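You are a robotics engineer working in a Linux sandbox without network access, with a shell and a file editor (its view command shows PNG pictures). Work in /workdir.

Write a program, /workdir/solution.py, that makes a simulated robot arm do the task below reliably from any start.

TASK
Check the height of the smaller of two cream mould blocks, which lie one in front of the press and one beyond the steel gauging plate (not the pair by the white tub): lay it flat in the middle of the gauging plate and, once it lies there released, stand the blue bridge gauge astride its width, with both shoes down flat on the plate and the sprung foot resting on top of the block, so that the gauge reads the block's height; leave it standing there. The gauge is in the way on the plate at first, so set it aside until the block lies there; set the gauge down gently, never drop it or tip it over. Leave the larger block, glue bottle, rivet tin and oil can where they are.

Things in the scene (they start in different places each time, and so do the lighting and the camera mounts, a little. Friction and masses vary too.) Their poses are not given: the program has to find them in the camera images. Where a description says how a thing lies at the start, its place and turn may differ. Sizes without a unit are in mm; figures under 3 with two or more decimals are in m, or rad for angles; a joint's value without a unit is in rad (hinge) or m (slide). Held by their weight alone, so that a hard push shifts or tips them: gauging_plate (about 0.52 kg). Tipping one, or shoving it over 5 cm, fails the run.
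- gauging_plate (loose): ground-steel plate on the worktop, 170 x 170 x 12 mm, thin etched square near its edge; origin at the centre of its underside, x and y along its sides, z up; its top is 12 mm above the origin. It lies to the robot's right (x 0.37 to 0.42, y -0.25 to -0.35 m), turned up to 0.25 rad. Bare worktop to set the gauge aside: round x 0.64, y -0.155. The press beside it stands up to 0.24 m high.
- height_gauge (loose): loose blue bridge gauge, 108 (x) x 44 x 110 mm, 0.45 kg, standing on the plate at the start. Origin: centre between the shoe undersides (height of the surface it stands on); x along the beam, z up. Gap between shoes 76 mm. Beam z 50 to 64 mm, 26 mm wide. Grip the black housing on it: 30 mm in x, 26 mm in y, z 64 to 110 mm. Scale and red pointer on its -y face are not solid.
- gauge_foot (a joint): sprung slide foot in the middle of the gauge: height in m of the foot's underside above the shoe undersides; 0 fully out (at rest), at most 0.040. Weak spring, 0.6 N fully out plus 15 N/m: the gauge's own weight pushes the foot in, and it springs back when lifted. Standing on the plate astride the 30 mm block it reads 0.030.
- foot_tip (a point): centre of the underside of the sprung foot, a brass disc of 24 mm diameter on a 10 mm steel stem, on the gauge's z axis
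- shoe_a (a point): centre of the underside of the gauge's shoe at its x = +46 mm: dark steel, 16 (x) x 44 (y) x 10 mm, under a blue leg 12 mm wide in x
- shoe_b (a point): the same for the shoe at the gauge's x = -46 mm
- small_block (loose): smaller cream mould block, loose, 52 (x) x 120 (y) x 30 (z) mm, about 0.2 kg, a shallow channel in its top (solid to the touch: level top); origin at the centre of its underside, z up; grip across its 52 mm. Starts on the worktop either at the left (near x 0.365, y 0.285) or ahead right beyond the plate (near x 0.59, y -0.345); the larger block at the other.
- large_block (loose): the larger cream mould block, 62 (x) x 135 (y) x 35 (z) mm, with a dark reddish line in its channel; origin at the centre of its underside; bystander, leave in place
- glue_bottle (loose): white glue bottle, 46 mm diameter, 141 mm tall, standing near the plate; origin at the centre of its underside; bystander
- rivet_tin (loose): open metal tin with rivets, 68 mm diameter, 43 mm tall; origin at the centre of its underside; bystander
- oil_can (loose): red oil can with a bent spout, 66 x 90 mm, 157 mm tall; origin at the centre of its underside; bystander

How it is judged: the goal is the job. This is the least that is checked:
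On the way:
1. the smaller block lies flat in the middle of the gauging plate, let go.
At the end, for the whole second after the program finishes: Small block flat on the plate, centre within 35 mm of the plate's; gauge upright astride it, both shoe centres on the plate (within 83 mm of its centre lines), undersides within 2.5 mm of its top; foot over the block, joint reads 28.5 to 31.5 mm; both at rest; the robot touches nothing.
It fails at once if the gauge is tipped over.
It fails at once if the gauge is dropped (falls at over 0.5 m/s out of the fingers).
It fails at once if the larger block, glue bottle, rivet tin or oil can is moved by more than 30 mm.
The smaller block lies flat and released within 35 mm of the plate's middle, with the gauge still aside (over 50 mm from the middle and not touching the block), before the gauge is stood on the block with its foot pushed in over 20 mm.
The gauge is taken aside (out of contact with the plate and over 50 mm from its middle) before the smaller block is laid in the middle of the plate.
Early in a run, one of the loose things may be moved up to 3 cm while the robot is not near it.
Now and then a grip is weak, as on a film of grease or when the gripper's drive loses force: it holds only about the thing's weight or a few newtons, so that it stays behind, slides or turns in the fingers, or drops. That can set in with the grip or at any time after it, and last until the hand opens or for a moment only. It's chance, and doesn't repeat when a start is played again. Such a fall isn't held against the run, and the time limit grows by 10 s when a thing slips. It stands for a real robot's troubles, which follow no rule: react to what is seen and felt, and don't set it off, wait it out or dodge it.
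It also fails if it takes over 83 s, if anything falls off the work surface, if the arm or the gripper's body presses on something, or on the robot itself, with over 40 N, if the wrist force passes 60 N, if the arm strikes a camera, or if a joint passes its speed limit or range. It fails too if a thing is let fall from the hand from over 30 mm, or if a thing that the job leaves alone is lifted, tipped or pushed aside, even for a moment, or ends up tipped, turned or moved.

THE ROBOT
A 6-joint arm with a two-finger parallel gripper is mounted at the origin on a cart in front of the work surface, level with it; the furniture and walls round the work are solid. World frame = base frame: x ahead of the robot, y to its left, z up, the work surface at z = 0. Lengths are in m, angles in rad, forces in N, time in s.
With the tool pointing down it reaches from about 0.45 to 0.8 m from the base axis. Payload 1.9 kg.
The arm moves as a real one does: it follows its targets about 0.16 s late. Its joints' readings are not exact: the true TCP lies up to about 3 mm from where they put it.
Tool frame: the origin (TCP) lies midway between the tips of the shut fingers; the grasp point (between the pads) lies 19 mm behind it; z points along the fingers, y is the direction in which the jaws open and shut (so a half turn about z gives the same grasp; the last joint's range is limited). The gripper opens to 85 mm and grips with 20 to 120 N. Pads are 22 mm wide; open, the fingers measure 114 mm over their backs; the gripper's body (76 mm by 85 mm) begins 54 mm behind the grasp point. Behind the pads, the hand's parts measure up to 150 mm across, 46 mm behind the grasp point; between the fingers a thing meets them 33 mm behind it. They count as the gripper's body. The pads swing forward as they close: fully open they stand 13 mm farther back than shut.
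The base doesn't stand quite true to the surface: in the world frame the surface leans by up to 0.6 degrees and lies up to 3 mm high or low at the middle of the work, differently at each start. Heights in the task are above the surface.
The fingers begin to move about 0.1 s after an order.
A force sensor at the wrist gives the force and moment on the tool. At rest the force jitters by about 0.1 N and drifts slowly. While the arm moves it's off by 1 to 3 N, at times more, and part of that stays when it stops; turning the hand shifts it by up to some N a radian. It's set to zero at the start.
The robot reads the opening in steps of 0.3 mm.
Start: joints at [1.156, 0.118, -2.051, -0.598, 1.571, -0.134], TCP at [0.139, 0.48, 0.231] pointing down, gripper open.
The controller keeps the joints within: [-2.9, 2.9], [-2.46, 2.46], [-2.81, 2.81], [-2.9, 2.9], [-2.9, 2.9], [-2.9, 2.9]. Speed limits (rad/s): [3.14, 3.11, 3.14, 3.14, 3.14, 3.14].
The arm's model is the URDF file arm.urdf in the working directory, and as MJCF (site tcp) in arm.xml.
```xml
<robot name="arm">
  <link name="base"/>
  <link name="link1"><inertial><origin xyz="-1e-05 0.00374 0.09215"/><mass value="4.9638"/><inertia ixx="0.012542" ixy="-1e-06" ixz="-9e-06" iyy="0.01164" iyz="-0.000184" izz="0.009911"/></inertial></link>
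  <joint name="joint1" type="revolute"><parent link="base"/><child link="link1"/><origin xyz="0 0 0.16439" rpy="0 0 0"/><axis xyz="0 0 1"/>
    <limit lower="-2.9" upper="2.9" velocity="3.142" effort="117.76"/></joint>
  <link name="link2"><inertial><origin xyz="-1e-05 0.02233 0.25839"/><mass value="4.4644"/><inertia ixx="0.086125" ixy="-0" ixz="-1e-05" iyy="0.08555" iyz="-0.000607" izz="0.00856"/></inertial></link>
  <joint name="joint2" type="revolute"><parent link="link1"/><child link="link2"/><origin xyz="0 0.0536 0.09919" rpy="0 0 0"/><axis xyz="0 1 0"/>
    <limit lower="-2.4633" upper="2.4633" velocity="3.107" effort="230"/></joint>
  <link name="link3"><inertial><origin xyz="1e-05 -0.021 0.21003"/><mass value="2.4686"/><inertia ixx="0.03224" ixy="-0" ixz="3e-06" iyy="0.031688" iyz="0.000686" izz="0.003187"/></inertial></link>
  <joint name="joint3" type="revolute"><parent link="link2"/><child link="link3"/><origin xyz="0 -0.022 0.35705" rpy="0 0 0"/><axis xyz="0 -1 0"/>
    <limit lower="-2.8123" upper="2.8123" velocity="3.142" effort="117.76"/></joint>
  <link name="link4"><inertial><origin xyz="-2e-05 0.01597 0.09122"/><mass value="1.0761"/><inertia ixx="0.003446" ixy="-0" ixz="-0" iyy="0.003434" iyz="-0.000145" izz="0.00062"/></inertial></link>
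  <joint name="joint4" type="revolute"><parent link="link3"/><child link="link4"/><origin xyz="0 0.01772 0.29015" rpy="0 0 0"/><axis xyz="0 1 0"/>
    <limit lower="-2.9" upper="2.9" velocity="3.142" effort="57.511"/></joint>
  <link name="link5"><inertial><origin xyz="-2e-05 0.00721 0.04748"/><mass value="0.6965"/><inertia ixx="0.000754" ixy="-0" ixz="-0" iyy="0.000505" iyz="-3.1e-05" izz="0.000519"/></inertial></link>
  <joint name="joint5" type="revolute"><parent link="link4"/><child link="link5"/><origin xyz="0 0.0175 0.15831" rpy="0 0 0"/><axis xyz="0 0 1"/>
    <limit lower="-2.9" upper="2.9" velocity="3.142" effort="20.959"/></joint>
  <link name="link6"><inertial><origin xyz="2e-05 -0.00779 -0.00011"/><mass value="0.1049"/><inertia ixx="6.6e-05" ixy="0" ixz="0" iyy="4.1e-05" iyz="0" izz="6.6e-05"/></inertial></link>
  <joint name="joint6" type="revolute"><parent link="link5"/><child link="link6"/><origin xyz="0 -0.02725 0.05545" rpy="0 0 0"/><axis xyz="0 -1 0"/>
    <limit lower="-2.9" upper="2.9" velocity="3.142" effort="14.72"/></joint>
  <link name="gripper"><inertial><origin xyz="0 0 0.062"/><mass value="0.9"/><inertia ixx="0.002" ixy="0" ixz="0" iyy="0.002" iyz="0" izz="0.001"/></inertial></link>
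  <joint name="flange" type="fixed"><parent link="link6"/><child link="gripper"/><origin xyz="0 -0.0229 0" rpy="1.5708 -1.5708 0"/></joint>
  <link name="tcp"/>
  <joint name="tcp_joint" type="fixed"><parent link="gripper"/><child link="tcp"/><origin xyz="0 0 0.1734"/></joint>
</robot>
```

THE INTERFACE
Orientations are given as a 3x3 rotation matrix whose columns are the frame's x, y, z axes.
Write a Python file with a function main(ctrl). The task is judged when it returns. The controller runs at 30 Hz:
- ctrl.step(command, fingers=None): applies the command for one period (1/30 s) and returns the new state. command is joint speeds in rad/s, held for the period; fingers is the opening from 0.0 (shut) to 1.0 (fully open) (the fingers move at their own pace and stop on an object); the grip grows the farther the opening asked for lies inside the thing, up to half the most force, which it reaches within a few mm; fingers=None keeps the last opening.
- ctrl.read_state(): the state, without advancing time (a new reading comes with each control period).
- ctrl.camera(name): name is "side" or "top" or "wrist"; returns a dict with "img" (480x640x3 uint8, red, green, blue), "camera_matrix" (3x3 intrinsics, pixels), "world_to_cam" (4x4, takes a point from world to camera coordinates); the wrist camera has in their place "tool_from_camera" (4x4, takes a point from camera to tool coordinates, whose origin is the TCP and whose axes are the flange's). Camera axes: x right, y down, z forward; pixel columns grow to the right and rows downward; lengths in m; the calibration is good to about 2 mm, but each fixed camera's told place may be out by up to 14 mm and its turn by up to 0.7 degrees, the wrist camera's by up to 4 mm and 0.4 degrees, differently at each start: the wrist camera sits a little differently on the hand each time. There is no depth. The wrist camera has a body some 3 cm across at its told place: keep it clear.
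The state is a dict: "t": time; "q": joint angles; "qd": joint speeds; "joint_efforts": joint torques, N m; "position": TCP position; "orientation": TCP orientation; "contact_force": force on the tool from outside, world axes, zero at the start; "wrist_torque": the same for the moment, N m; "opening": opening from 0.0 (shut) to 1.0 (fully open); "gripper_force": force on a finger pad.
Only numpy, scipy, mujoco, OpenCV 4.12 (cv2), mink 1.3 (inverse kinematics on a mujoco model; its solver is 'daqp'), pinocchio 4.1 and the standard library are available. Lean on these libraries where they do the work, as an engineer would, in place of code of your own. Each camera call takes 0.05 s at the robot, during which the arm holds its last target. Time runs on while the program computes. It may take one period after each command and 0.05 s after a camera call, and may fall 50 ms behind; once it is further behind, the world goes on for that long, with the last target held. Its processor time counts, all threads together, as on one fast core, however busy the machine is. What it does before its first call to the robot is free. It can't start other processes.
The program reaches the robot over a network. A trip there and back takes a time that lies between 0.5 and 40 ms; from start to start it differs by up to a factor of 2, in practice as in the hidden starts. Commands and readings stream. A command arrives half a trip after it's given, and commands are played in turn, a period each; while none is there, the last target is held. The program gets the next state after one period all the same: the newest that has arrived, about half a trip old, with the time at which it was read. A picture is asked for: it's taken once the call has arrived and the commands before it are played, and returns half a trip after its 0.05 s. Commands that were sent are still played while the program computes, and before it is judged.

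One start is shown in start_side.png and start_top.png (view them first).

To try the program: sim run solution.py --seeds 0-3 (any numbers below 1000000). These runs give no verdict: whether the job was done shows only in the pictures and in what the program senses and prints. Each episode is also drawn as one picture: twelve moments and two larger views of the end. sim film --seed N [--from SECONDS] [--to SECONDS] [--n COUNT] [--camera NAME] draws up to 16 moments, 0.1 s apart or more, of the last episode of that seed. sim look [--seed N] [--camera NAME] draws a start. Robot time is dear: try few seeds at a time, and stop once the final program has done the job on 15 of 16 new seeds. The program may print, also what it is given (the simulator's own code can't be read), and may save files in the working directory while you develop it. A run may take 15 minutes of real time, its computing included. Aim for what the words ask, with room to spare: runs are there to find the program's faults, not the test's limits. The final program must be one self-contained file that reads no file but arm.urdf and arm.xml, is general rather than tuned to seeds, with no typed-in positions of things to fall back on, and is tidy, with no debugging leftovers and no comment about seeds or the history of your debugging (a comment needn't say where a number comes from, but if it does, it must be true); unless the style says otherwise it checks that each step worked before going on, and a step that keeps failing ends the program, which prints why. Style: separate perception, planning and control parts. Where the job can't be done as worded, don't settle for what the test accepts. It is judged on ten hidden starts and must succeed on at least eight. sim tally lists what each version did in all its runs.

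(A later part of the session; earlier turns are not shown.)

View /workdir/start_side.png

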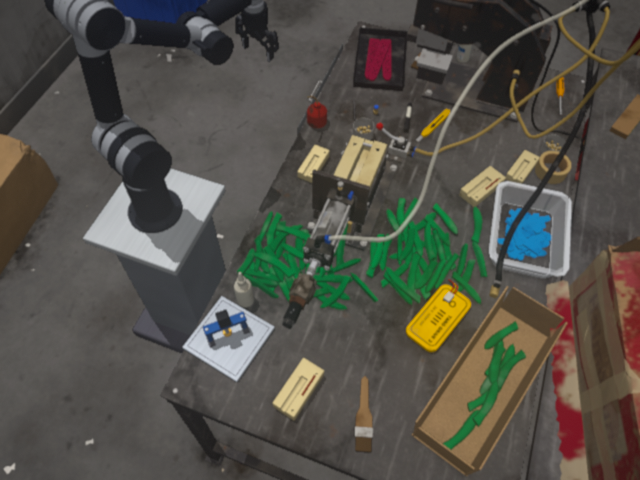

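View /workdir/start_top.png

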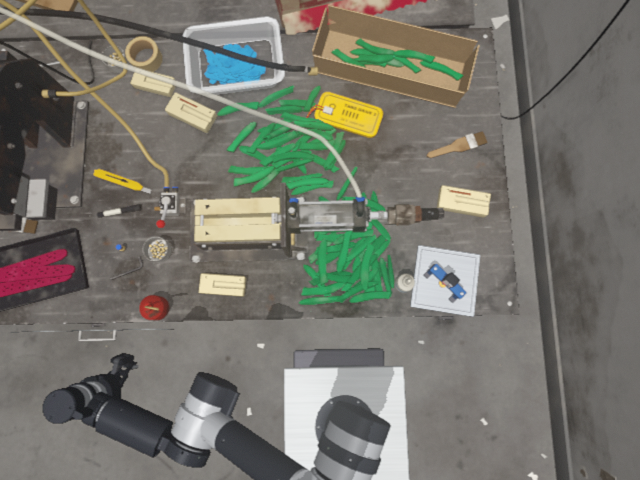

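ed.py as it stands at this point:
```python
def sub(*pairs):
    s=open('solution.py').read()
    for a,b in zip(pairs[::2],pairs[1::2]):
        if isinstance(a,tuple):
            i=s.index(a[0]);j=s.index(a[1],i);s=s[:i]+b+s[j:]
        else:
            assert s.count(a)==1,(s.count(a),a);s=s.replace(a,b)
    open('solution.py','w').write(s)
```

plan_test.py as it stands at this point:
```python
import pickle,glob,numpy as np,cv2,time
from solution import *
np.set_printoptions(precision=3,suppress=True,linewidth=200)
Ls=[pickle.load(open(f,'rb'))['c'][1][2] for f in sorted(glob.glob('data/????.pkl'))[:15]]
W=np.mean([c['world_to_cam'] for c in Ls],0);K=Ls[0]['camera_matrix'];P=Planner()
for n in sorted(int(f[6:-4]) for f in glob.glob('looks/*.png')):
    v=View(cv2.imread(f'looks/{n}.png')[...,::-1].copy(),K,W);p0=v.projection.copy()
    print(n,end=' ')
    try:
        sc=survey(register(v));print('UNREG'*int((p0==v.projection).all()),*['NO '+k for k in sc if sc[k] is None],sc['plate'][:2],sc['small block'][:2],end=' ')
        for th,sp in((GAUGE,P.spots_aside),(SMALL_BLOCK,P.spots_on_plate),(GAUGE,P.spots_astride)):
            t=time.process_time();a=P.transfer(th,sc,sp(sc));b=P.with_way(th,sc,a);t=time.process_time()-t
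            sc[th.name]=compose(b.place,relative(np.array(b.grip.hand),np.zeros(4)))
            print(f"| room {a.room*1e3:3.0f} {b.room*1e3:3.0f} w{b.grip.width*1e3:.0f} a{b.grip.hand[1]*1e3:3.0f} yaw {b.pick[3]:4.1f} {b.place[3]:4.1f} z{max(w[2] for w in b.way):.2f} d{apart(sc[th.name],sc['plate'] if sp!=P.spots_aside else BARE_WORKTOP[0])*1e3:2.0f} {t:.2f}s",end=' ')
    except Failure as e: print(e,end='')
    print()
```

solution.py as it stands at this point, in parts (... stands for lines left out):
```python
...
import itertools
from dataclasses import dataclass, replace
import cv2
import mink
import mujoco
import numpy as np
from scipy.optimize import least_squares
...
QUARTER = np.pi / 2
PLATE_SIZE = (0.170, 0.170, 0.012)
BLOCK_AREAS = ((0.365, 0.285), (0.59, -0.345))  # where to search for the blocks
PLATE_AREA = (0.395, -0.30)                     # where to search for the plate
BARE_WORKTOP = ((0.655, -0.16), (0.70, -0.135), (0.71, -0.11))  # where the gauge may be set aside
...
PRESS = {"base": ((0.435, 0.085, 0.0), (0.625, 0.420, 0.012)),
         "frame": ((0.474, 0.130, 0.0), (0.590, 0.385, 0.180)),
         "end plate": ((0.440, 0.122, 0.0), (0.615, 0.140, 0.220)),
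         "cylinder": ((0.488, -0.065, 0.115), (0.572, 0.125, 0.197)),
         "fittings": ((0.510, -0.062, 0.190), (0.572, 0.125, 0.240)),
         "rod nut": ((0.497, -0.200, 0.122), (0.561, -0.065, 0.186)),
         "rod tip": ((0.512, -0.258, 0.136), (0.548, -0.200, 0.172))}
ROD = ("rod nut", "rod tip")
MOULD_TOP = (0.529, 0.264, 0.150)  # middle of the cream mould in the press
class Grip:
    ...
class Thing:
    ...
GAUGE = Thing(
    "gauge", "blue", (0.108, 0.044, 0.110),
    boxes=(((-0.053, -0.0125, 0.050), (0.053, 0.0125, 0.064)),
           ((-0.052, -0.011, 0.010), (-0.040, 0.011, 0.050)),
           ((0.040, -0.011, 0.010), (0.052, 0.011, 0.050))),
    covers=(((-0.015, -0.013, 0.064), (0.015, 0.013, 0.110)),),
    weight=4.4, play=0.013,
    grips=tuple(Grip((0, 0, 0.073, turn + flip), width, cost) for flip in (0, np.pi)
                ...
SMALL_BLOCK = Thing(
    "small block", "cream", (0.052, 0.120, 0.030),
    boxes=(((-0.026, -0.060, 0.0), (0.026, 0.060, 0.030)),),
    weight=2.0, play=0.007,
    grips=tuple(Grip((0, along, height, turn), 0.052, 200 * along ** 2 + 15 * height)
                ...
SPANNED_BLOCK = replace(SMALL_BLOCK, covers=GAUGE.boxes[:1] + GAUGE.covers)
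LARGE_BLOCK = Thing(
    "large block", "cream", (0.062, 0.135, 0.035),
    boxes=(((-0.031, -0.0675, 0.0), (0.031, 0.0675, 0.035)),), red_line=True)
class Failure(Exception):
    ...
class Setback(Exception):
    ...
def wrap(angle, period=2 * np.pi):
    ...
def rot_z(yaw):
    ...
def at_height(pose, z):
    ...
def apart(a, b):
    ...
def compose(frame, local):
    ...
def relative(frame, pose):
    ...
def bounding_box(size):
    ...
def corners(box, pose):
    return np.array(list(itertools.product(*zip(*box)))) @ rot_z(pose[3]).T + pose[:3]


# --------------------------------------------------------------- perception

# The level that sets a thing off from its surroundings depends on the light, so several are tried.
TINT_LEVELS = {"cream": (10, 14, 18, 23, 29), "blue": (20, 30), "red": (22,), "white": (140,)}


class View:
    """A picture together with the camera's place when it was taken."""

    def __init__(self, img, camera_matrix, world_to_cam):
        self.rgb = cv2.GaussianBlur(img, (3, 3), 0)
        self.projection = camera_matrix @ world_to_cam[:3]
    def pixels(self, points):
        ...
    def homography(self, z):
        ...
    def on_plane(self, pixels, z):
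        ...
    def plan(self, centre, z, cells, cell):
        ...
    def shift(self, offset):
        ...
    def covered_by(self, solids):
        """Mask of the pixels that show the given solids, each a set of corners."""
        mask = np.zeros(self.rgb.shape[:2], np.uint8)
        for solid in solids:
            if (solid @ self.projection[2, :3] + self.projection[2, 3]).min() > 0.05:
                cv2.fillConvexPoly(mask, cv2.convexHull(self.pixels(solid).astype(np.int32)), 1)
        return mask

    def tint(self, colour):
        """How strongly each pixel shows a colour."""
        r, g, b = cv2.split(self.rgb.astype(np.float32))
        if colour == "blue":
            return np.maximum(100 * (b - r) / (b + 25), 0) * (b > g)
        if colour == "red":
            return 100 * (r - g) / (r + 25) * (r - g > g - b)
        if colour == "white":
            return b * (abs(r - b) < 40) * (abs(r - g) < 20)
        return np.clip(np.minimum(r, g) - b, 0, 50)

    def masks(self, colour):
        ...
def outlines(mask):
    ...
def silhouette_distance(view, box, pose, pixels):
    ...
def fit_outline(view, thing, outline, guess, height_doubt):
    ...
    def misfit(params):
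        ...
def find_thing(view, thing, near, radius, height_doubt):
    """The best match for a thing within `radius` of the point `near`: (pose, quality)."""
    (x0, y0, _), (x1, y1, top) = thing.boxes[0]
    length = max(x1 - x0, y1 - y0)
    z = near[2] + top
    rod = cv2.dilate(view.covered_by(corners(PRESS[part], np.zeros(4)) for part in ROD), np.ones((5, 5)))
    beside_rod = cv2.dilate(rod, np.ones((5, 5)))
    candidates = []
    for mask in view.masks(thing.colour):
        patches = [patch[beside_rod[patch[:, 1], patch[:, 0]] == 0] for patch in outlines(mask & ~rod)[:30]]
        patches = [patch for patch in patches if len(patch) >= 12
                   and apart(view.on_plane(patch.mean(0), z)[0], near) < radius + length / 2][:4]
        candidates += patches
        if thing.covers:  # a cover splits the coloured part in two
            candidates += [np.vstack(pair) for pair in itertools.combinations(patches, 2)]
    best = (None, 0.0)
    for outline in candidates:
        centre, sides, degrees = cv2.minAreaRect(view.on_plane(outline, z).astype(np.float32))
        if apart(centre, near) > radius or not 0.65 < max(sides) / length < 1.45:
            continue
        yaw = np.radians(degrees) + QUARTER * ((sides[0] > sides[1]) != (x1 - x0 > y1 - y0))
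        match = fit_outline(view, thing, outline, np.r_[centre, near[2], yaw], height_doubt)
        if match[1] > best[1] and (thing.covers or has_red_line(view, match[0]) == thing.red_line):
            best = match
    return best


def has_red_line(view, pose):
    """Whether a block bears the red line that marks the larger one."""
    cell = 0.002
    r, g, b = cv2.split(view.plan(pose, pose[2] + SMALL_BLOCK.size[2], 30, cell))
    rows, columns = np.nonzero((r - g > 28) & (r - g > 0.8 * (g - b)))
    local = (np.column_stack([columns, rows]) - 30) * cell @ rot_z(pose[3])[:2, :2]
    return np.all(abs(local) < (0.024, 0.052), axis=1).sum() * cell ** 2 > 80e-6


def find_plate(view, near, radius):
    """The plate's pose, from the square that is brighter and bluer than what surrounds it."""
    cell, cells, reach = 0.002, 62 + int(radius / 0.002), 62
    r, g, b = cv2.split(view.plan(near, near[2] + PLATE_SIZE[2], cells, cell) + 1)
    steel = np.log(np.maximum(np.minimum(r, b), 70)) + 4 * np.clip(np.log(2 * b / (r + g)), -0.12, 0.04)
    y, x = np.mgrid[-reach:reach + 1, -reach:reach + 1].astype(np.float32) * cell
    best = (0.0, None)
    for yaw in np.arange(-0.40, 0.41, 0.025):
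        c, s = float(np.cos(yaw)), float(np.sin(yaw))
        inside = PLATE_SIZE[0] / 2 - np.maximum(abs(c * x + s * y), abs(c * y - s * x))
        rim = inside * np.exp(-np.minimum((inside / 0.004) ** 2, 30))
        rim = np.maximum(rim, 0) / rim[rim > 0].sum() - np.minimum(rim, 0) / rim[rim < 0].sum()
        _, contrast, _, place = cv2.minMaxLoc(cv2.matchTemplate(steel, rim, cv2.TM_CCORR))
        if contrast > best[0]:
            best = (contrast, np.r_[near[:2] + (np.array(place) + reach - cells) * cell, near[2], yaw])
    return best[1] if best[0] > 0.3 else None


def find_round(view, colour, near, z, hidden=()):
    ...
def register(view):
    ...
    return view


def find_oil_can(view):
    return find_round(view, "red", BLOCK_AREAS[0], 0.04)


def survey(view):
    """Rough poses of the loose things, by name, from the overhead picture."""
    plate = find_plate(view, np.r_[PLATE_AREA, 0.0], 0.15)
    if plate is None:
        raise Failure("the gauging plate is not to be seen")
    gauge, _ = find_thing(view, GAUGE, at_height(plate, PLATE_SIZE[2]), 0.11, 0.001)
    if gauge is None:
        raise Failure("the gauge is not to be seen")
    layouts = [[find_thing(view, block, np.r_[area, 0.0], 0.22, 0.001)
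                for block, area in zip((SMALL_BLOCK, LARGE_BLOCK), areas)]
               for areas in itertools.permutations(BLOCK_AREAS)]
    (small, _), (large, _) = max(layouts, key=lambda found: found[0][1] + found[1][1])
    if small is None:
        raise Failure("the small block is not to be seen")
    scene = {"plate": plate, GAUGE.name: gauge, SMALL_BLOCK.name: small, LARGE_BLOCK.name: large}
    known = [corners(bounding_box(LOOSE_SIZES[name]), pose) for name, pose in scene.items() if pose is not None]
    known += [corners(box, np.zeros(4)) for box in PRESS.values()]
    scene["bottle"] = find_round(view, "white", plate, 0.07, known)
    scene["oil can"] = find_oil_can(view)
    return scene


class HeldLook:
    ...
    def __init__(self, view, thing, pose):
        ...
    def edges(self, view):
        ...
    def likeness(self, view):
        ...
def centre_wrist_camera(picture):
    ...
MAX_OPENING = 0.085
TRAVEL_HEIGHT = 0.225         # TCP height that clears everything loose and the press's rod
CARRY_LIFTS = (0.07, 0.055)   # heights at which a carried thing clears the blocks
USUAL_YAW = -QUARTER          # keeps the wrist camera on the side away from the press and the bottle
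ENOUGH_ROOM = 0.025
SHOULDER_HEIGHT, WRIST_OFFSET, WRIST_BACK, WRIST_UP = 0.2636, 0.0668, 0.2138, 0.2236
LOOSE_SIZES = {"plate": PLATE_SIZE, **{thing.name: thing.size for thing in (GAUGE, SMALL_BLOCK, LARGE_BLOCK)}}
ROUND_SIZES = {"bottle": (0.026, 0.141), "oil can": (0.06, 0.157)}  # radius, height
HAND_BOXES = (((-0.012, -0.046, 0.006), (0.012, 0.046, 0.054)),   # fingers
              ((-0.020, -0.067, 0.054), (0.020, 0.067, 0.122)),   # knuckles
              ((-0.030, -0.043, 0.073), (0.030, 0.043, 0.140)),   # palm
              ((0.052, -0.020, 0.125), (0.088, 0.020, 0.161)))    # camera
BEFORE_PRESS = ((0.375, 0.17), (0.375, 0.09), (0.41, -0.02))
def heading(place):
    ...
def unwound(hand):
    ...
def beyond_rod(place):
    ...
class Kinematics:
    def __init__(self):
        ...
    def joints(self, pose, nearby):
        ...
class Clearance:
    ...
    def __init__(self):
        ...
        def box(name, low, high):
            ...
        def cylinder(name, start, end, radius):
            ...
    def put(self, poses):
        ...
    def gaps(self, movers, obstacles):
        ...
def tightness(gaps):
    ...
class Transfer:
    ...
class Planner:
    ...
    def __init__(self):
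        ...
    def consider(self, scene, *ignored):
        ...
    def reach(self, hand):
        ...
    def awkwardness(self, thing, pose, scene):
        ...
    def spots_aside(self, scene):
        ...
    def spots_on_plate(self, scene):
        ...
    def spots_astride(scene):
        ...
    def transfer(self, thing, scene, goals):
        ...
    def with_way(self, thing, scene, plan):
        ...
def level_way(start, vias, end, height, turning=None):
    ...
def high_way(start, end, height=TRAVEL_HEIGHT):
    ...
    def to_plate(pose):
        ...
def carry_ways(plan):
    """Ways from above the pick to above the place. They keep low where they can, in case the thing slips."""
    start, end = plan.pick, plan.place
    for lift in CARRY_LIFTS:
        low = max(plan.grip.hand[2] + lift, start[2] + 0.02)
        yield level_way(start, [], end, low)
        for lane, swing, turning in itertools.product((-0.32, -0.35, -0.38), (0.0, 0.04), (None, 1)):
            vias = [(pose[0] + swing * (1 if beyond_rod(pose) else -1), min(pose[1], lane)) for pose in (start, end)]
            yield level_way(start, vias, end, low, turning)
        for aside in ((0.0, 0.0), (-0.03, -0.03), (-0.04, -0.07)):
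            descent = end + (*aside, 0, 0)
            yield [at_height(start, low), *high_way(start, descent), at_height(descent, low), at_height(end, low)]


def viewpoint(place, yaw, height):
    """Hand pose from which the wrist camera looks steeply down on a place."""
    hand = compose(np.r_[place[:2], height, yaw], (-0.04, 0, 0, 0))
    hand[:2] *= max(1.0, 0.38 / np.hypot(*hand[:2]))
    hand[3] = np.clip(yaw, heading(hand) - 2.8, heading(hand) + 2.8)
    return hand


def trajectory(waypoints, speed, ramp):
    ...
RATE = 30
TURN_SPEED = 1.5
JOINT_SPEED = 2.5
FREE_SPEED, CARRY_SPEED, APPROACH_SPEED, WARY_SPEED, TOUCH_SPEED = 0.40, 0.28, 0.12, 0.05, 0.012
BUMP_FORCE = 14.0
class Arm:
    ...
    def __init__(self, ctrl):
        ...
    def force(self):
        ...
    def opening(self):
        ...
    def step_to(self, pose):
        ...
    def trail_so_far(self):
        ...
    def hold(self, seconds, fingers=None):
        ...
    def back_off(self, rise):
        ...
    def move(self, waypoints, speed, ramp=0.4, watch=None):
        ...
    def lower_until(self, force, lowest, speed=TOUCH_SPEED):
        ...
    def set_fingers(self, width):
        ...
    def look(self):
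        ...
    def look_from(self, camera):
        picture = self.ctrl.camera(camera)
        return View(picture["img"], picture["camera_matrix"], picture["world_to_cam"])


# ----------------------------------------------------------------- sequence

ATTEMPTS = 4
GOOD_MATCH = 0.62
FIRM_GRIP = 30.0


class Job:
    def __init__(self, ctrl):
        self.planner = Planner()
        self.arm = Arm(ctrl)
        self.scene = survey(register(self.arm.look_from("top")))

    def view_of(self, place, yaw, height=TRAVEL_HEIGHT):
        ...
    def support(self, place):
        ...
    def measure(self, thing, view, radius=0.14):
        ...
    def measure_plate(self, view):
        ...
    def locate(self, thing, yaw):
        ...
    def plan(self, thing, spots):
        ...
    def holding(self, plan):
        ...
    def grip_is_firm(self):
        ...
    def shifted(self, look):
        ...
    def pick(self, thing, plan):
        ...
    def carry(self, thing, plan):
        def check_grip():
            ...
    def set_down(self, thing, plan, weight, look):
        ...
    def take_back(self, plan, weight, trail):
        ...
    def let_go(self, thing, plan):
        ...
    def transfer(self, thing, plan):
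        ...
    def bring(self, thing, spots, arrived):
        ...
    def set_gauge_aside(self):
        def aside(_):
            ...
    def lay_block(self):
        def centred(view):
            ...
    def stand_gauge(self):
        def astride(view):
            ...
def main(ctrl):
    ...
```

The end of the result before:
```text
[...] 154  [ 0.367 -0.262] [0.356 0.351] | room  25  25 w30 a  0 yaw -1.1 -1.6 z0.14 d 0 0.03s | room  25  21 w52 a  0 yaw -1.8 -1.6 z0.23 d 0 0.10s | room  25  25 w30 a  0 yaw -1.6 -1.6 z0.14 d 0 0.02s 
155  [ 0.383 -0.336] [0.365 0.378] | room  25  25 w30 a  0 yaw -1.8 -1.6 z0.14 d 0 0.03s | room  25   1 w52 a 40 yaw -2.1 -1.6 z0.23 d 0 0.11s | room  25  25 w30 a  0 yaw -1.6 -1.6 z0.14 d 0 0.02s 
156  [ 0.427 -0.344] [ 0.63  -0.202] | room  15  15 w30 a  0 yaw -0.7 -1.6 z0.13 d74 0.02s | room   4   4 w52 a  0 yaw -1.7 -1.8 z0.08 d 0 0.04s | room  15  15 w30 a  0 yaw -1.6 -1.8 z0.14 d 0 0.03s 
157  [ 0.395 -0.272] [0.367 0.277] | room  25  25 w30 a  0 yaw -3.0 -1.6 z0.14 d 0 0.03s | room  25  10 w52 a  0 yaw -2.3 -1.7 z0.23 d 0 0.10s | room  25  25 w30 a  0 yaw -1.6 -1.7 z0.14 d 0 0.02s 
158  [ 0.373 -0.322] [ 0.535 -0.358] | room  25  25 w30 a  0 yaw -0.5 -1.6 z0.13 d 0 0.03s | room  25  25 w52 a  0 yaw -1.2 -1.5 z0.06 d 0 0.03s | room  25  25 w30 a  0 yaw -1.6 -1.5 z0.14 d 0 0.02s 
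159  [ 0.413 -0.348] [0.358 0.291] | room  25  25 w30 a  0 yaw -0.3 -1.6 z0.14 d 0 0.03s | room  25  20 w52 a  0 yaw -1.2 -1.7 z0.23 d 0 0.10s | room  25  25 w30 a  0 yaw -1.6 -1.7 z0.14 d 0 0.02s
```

```bash
cd /workdir; python - <<'E'
from ed import sub
sub('return np.clip(np.minimum(r, g) - b, 0, 50)','return np.clip(np.minimum(r, g) - b, 0, 50) * (abs(r - g) < 0.14 * r)',
('    cell = 0.002\n    r, g, b = cv2.split(view.plan(pose','def find_plate'),'''    top = SMALL_BLOCK.size[2]
    face = view.covered_by([corners(((-0.024, -0.052, top), (0.024, 0.052, top)), pose)]) & ~view.rod()
    r, g, b = view.rgb[face > 0].astype(int).T
    return np.count_nonzero((r - g > 28) & (r - g > 0.8 * (g - b))) > 0.018 * len(r)


''',
'    rod = cv2.dilate(view.covered_by(corners(PRESS[part], np.zeros(4)) for part in ROD), np.ones((5, 5)))\n','    rod = view.rod()\n',
'    def tint(self','''    def rod(self):
        """Mask of the press's rod, which may hide part of what lies below it."""
        return cv2.dilate(self.covered_by(corners(PRESS[part], np.zeros(4)) for part in ROD), np.ones((5, 5)))

    def tint(self''',
('    for lift in CARRY_LIFTS:','def viewpoint'),'''    past_bottle = not beyond_rod(start) and start[1] > -0.2
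    for lift in CARRY_LIFTS:
        low = max(plan.grip.hand[2] + lift, start[2] + 0.02)
        if past_bottle:
            break
        yield level_way(start, [], end, low)
        for lane, swing, turning in itertools.product((-0.32, -0.35, -0.38), (0.0, 0.04), (None, 1)):
            vias = [(pose[0] + swing * (1 if beyond_rod(pose) else -1), min(pose[1], lane)) for pose in (start, end)]
            yield level_way(start, vias, end, low, turning)
    for ahead, aside in itertools.product((0.0, 0.05), ((0.0, 0.0), (-0.03, -0.03), (-0.04, -0.07))):
        climb, descent = start - (0, ahead, 0, 0), end + (*aside, 0, 0)
        yield [at_height(start, low), at_height(climb, low), *high_way(climb, descent),
               at_height(descent, low), at_height(end, low)]


''',
'def survey(view):\n    """Rough poses of the loose things, by name, from the overhead picture."""','def survey(view, side_view):\n    """Rough poses of the loose things, by name, from the overhead picture and the one from the side."""',
('    layouts = [[','    scene = {'),'''
    def find_block(block, area):
        matches = (find_thing(picture, block, np.r_[area, 0.0], 0.22, 0.001) for picture in (view, side_view))
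        return next((match for match in matches if match[1] > GOOD_MATCH), (None, 0.0))

    layouts = [(find_block(SMALL_BLOCK, a), find_block(LARGE_BLOCK, b)) for a, b in itertools.permutations(BLOCK_AREAS)]
    (small, _), (large, _) = max(layouts, key=lambda found: found[0][1] + found[1][1])
    if small is None:
        raise Failure("the small block is not to be seen")
''',
'GOOD_MATCH = 0.62\n','',
'"white": (140,)}\n','"white": (140,)}\nGOOD_MATCH = 0.62\n',
'survey(register(self.arm.look_from("top")))','survey(register(self.arm.look_from("top")), self.arm.look_from("side"))')
E
sed -i 's/survey(register(v))/survey(register(v),v)/' plan_test.py; python plan_test.py > pt.txt; grep -E "^(7|135|149|119|155|124|139|10) |NO|not|room +-?[0-9] |room +[0-9]+ +-?[0-9] " pt.txt
cat solution.py wrap.txt > dev.py; sim run dev.py --seeds 7,11,107,118,119,156 | grep -v drawn
```

```text
7  [ 0.395 -0.324] [ 0.59  -0.267] | room  15  15 w30 a  0 yaw -1.8 -1.6 z0.13 d51 0.02s | room  25  25 w52 a-40 yaw -1.4 -1.8 z0.07 d 0 0.03s | room  15  15 w30 a  0 yaw -1.6 -1.8 z0.14 d 0 0.02s 
10  [ 0.465 -0.348] [0.338 0.424] | room  15  15 w30 a  0 yaw -1.1 -1.6 z0.14 d51 0.03s | room  25  14 w52 a  0 yaw -1.8 -1.7 z0.23 d 0 0.03s | room  15  15 w30 a  0 yaw -1.6 -1.7 z0.14 d 0 0.02s 
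107  [ 0.395 -0.342] [ 0.613 -0.248] | room  15  15 w30 a  0 yaw -2.1 -1.6 z0.13 d74 0.02s | room   2   2 w52 a-40 yaw -1.9 -1.4 z0.07 d 0 0.04s | room  15  15 w30 a  0 yaw -1.6 -1.4 z0.14 d 0 0.03s 
110  [ 0.391 -0.264] [ 0.574 -0.252] | room  15  15 w30 a  0 yaw -1.8 -1.6 z0.13 d51 0.02s | room   4   4 w52 a 40 yaw -1.6 -1.6 z0.06 d 0 0.03s | room  15  15 w30 a  0 yaw -1.6 -1.6 z0.14 d 0 0.02s 
119  [ 0.407 -0.328] [0.346 0.383] | room  25  25 w30 a  0 yaw -0.4 -1.6 z0.14 d 0 0.03s | room  23  -2 w52 a  0 yaw -1.8 -1.3 z0.23 d 0 0.03s | room  25  25 w30 a  0 yaw -1.6 -1.3 z0.14 d 0 0.02s 
124  [ 0.391 -0.302] [0.356 0.387] | room  25  25 w30 a  0 yaw -1.6 -1.6 z0.14 d 0 0.03s | room  25   1 w52 a 20 yaw -2.1 -2.1 z0.23 d 0 0.05s | room  25  24 w30 a  0 yaw -1.6 -2.1 z0.14 d 0 0.02s 
135 the small block is not to be seen
139  [ 0.415 -0.344] [0.368 0.389] | room  25  25 w30 a  0 yaw -0.3 -1.6 z0.14 d 0 0.03s | room  16   1 w52 a 20 yaw  1.0  1.3 z0.23 d 0 0.04s | room  25  25 w30 a  0 yaw -1.6 -1.8 z0.14 d 0 0.02s 
143  [ 0.413 -0.334] [0.374 0.208] | room  25  25 w30 a  0 yaw -1.2 -1.6 z0.14 d 0 0.03s | room  25   8 w52 a  0 yaw -2.3 -1.7 z0.23 d 0 0.03s | room  25  25 w30 a  0 yaw -1.6 -1.7 z0.14 d 0 0.02s 
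146  NO bottle [ 0.399 -0.292] [0.361 0.352] | room  25  25 w30 a  0 yaw -0.2 -1.6 z0.14 d 0 0.03s | room  25  21 w52 a  0 yaw -1.1 -1.7 z0.23 d 0 0.03s | room  25  25 w30 a  0 yaw -1.6 -1.7 z0.14 d 0 0.02s 
149 the small block is not to be seen
155  [ 0.383 -0.336] [0.365 0.378] | room  25  25 w30 a  0 yaw -1.8 -1.6 z0.14 d 0 0.03s | room  25   1 w52 a 40 yaw -2.1 -1.6 z0.23 d 0 0.04s | room  25  25 w30 a  0 yaw -1.6 -1.6 z0.14 d 0 0.02s 
156  [ 0.427 -0.344] [ 0.63  -0.202] | room  15  15 w30 a  0 yaw -0.7 -1.6 z0.13 d74 0.02s | room   4   4 w52 a  0 yaw -1.7 -1.8 z0.08 d 0 0.04s | room  15  15 w30 a  0 yaw -1.6 -1.8 z0.14 d 0 0.03s 
seed 7: ran (54.76 s, 0.62 s of it while the program computed)
  peaks (forces smoothed over 0.04 s; joint_speed as a share of its limit): {'wrist_N': 10.98, 'joint_speed': 0.39}
  printed:
    DBG small block [ 0.5706 -0.2714  0.      0.1208] 0.97
    DBG gauge [ 0.3829 -0.3123  0.0115  2.8707] 0.84
    DBG gauge [ 0.7013 -0.134  -0.0003  0.0058] 0.84
    DBG small block [ 0.5699 -0.2707  0.0001  0.1293] 0.98
    DBG small block [ 0.3937 -0.3209  0.0115  2.9263] 0.97
    DBG gauge [ 0.7011 -0.1343 -0.0005  0.0031] 0.9
    At 36.1 s the gauge slipped as it was lifted.
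    DBG gauge [ 0.7019 -0.1341 -0.0003  0.0137] 0.86
    DBG gauge [ 0.7018 -0.1337 -0.0005  0.0089] 0.9
    DBG gauge [ 0.3942 -0.3227  0.0115  2.932 ] 0.79
    DBG small block [ 0.3935 -0.3224  0.0115  2.9256] 0.81
    Done: the gauge stands astride the small block on the plate.
    log 9beb
seed 11: ran (58.61 s, 0.78 s of it while the program computed)
  peaks (forces smoothed over 0.04 s; joint_speed as a share of its limit): {'wrist_N': 14.73, 'joint_speed': 0.5}
  printed:
    DBG large block [ 0.6408 -0.2846 -0.0002  3.0708] 0.98
    DBG gauge [ 0.4786 -0.2948  0.0115  1.4472] 0.75
    DBG gauge [ 0.7005 -0.1357 -0.0005  0.0016] 0.83
    DBG small block [ 0.3466  0.2955 -0.0005  2.6045] 0.97
    DBG small block [ 0.4847 -0.3128  0.0115  3.0673] 0.97
    DBG gauge [ 0.7034 -0.1305 -0.0005 -0.0008] 0.87
    At 44.2 s the gauge slipped as it was lifted.
    DBG gauge [ 0.7044 -0.1304 -0.0005 -0.0002] 0.84
    DBG gauge [ 0.7043 -0.1303 -0.0005 -0.0034] 0.83
    DBG gauge [ 0.4852 -0.3138  0.0115  3.0686] 0.77
    DBG small block [ 0.4846 -0.314   0.0115  3.067 ] 0.8
    Done: the gauge stands astride the small block on the plate.
    log f1bf
seed 107: ran (45.21 s, 0.68 s of it while the program computed)
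  peaks (forces smoothed over 0.04 s; joint_speed as a share of its limit): {'wrist_N': 10.69, 'joint_speed': 0.38}
  printed:
    DBG small block [ 0.6095 -0.2494 -0.0004  2.7527] 0.98
    DBG gauge [ 0.3832 -0.3567  0.0115  2.6131] 0.86
    DBG gauge [ 0.7116 -0.1102 -0.0005  0.006 ] 0.84
    DBG small block [ 0.5978 -0.2734 -0.0005  2.7539] 0.98
    DBG small block [ 0.3924 -0.3431  0.0115  0.1444] 0.99
    DBG gauge [ 0.7117 -0.1103 -0.0005  0.0068] 0.88
    DBG gauge [ 0.3939 -0.3439  0.0115  0.1482] 0.79
    DBG small block [ 0.3924 -0.3443  0.0115  0.1436] 0.88
    Done: the gauge stands astride the small block on the plate.
    log 65fc
seed 118: ran (52.4 s, 0.67 s of it while the program computed)
  peaks (forces smoothed over 0.04 s; joint_speed as a share of its limit): {'wrist_N': 9.19, 'joint_speed': 0.5}
  printed:
    DBG small block [ 0.6358 -0.268   0.      3.1019] 0.97
    DBG gauge [ 0.5164 -0.3217  0.0115  1.3271] 0.83
    DBG gauge [ 0.7008 -0.1353 -0.0005 -0.0014] 0.82
    DBG small block [ 0.6364 -0.2663 -0.0005  3.1049] 0.98
    DBG small block [ 0.4871 -0.311   0.0115  2.9683] 0.97
    DBG gauge [ 0.701  -0.1335 -0.0005  3.1409] 0.88
    At 38.0 s the gauge slipped as it was lifted.
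    DBG gauge [ 0.7031 -0.1343 -0.0005  3.1403] 0.84
    DBG gauge [ 0.7029 -0.1343 -0.0005 -0.0016] 0.85
    DBG gauge [ 0.4876 -0.3119  0.0115  2.9641] 0.77
    DBG small block [ 0.4874 -0.3121  0.0115  2.9646] 0.8
    Done: the gauge stands astride the small block on the plate.
    log da3c
seed 119: ran (21.25 s, 0.4 s of it while the program computed)
  peaks (forces smoothed over 0.04 s; joint_speed as a share of its limit): {'wrist_N': 7.53, 'joint_speed': 0.54}
  printed:
    DBG large block [ 0.5817 -0.3282 -0.0001  2.742 ] 0.98
    DBG gauge [ 0.3917 -0.3328  0.0115  1.1163] 0.87
    DBG gauge [ 0.6557 -0.1594 -0.0005  0.0001] 0.85
    DBG small block [0.3545 0.4112 0.0005 2.8599] 0.98
    Stopped: there is no room to handle the small block.
    log ddb5
seed 156: ran (44.09 s, 0.61 s of it while the program computed)
  peaks (forces smoothed over 0.04 s; joint_speed as a share of its limit): {'wrist_N': 11.95, 'joint_speed': 0.54}
  printed:
    DBG small block [ 0.6564 -0.2031 -0.0005  3.0311] 0.69
    DBG gauge [ 0.426  -0.3675  0.0115  0.8841] 0.88
    DBG gauge [ 0.7111 -0.1093 -0.0005 -0.0004] 0.88
    DBG small block [ 0.6551 -0.2039  0.0002  3.0293] 0.98
    DBG small block [ 0.4334 -0.354   0.0119  2.9192] 0.98
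    DBG gauge [ 0.7111 -0.1092 -0.0005  3.142 ] 0.92
    DBG gauge [ 0.4347 -0.3545  0.0115  2.9258] 0.81
    DBG small block [ 0.4334 -0.3543  0.0115  2.9179] 0.91
    Done: the gauge stands astride the small block on the plate.
    log ed82
6 run
```

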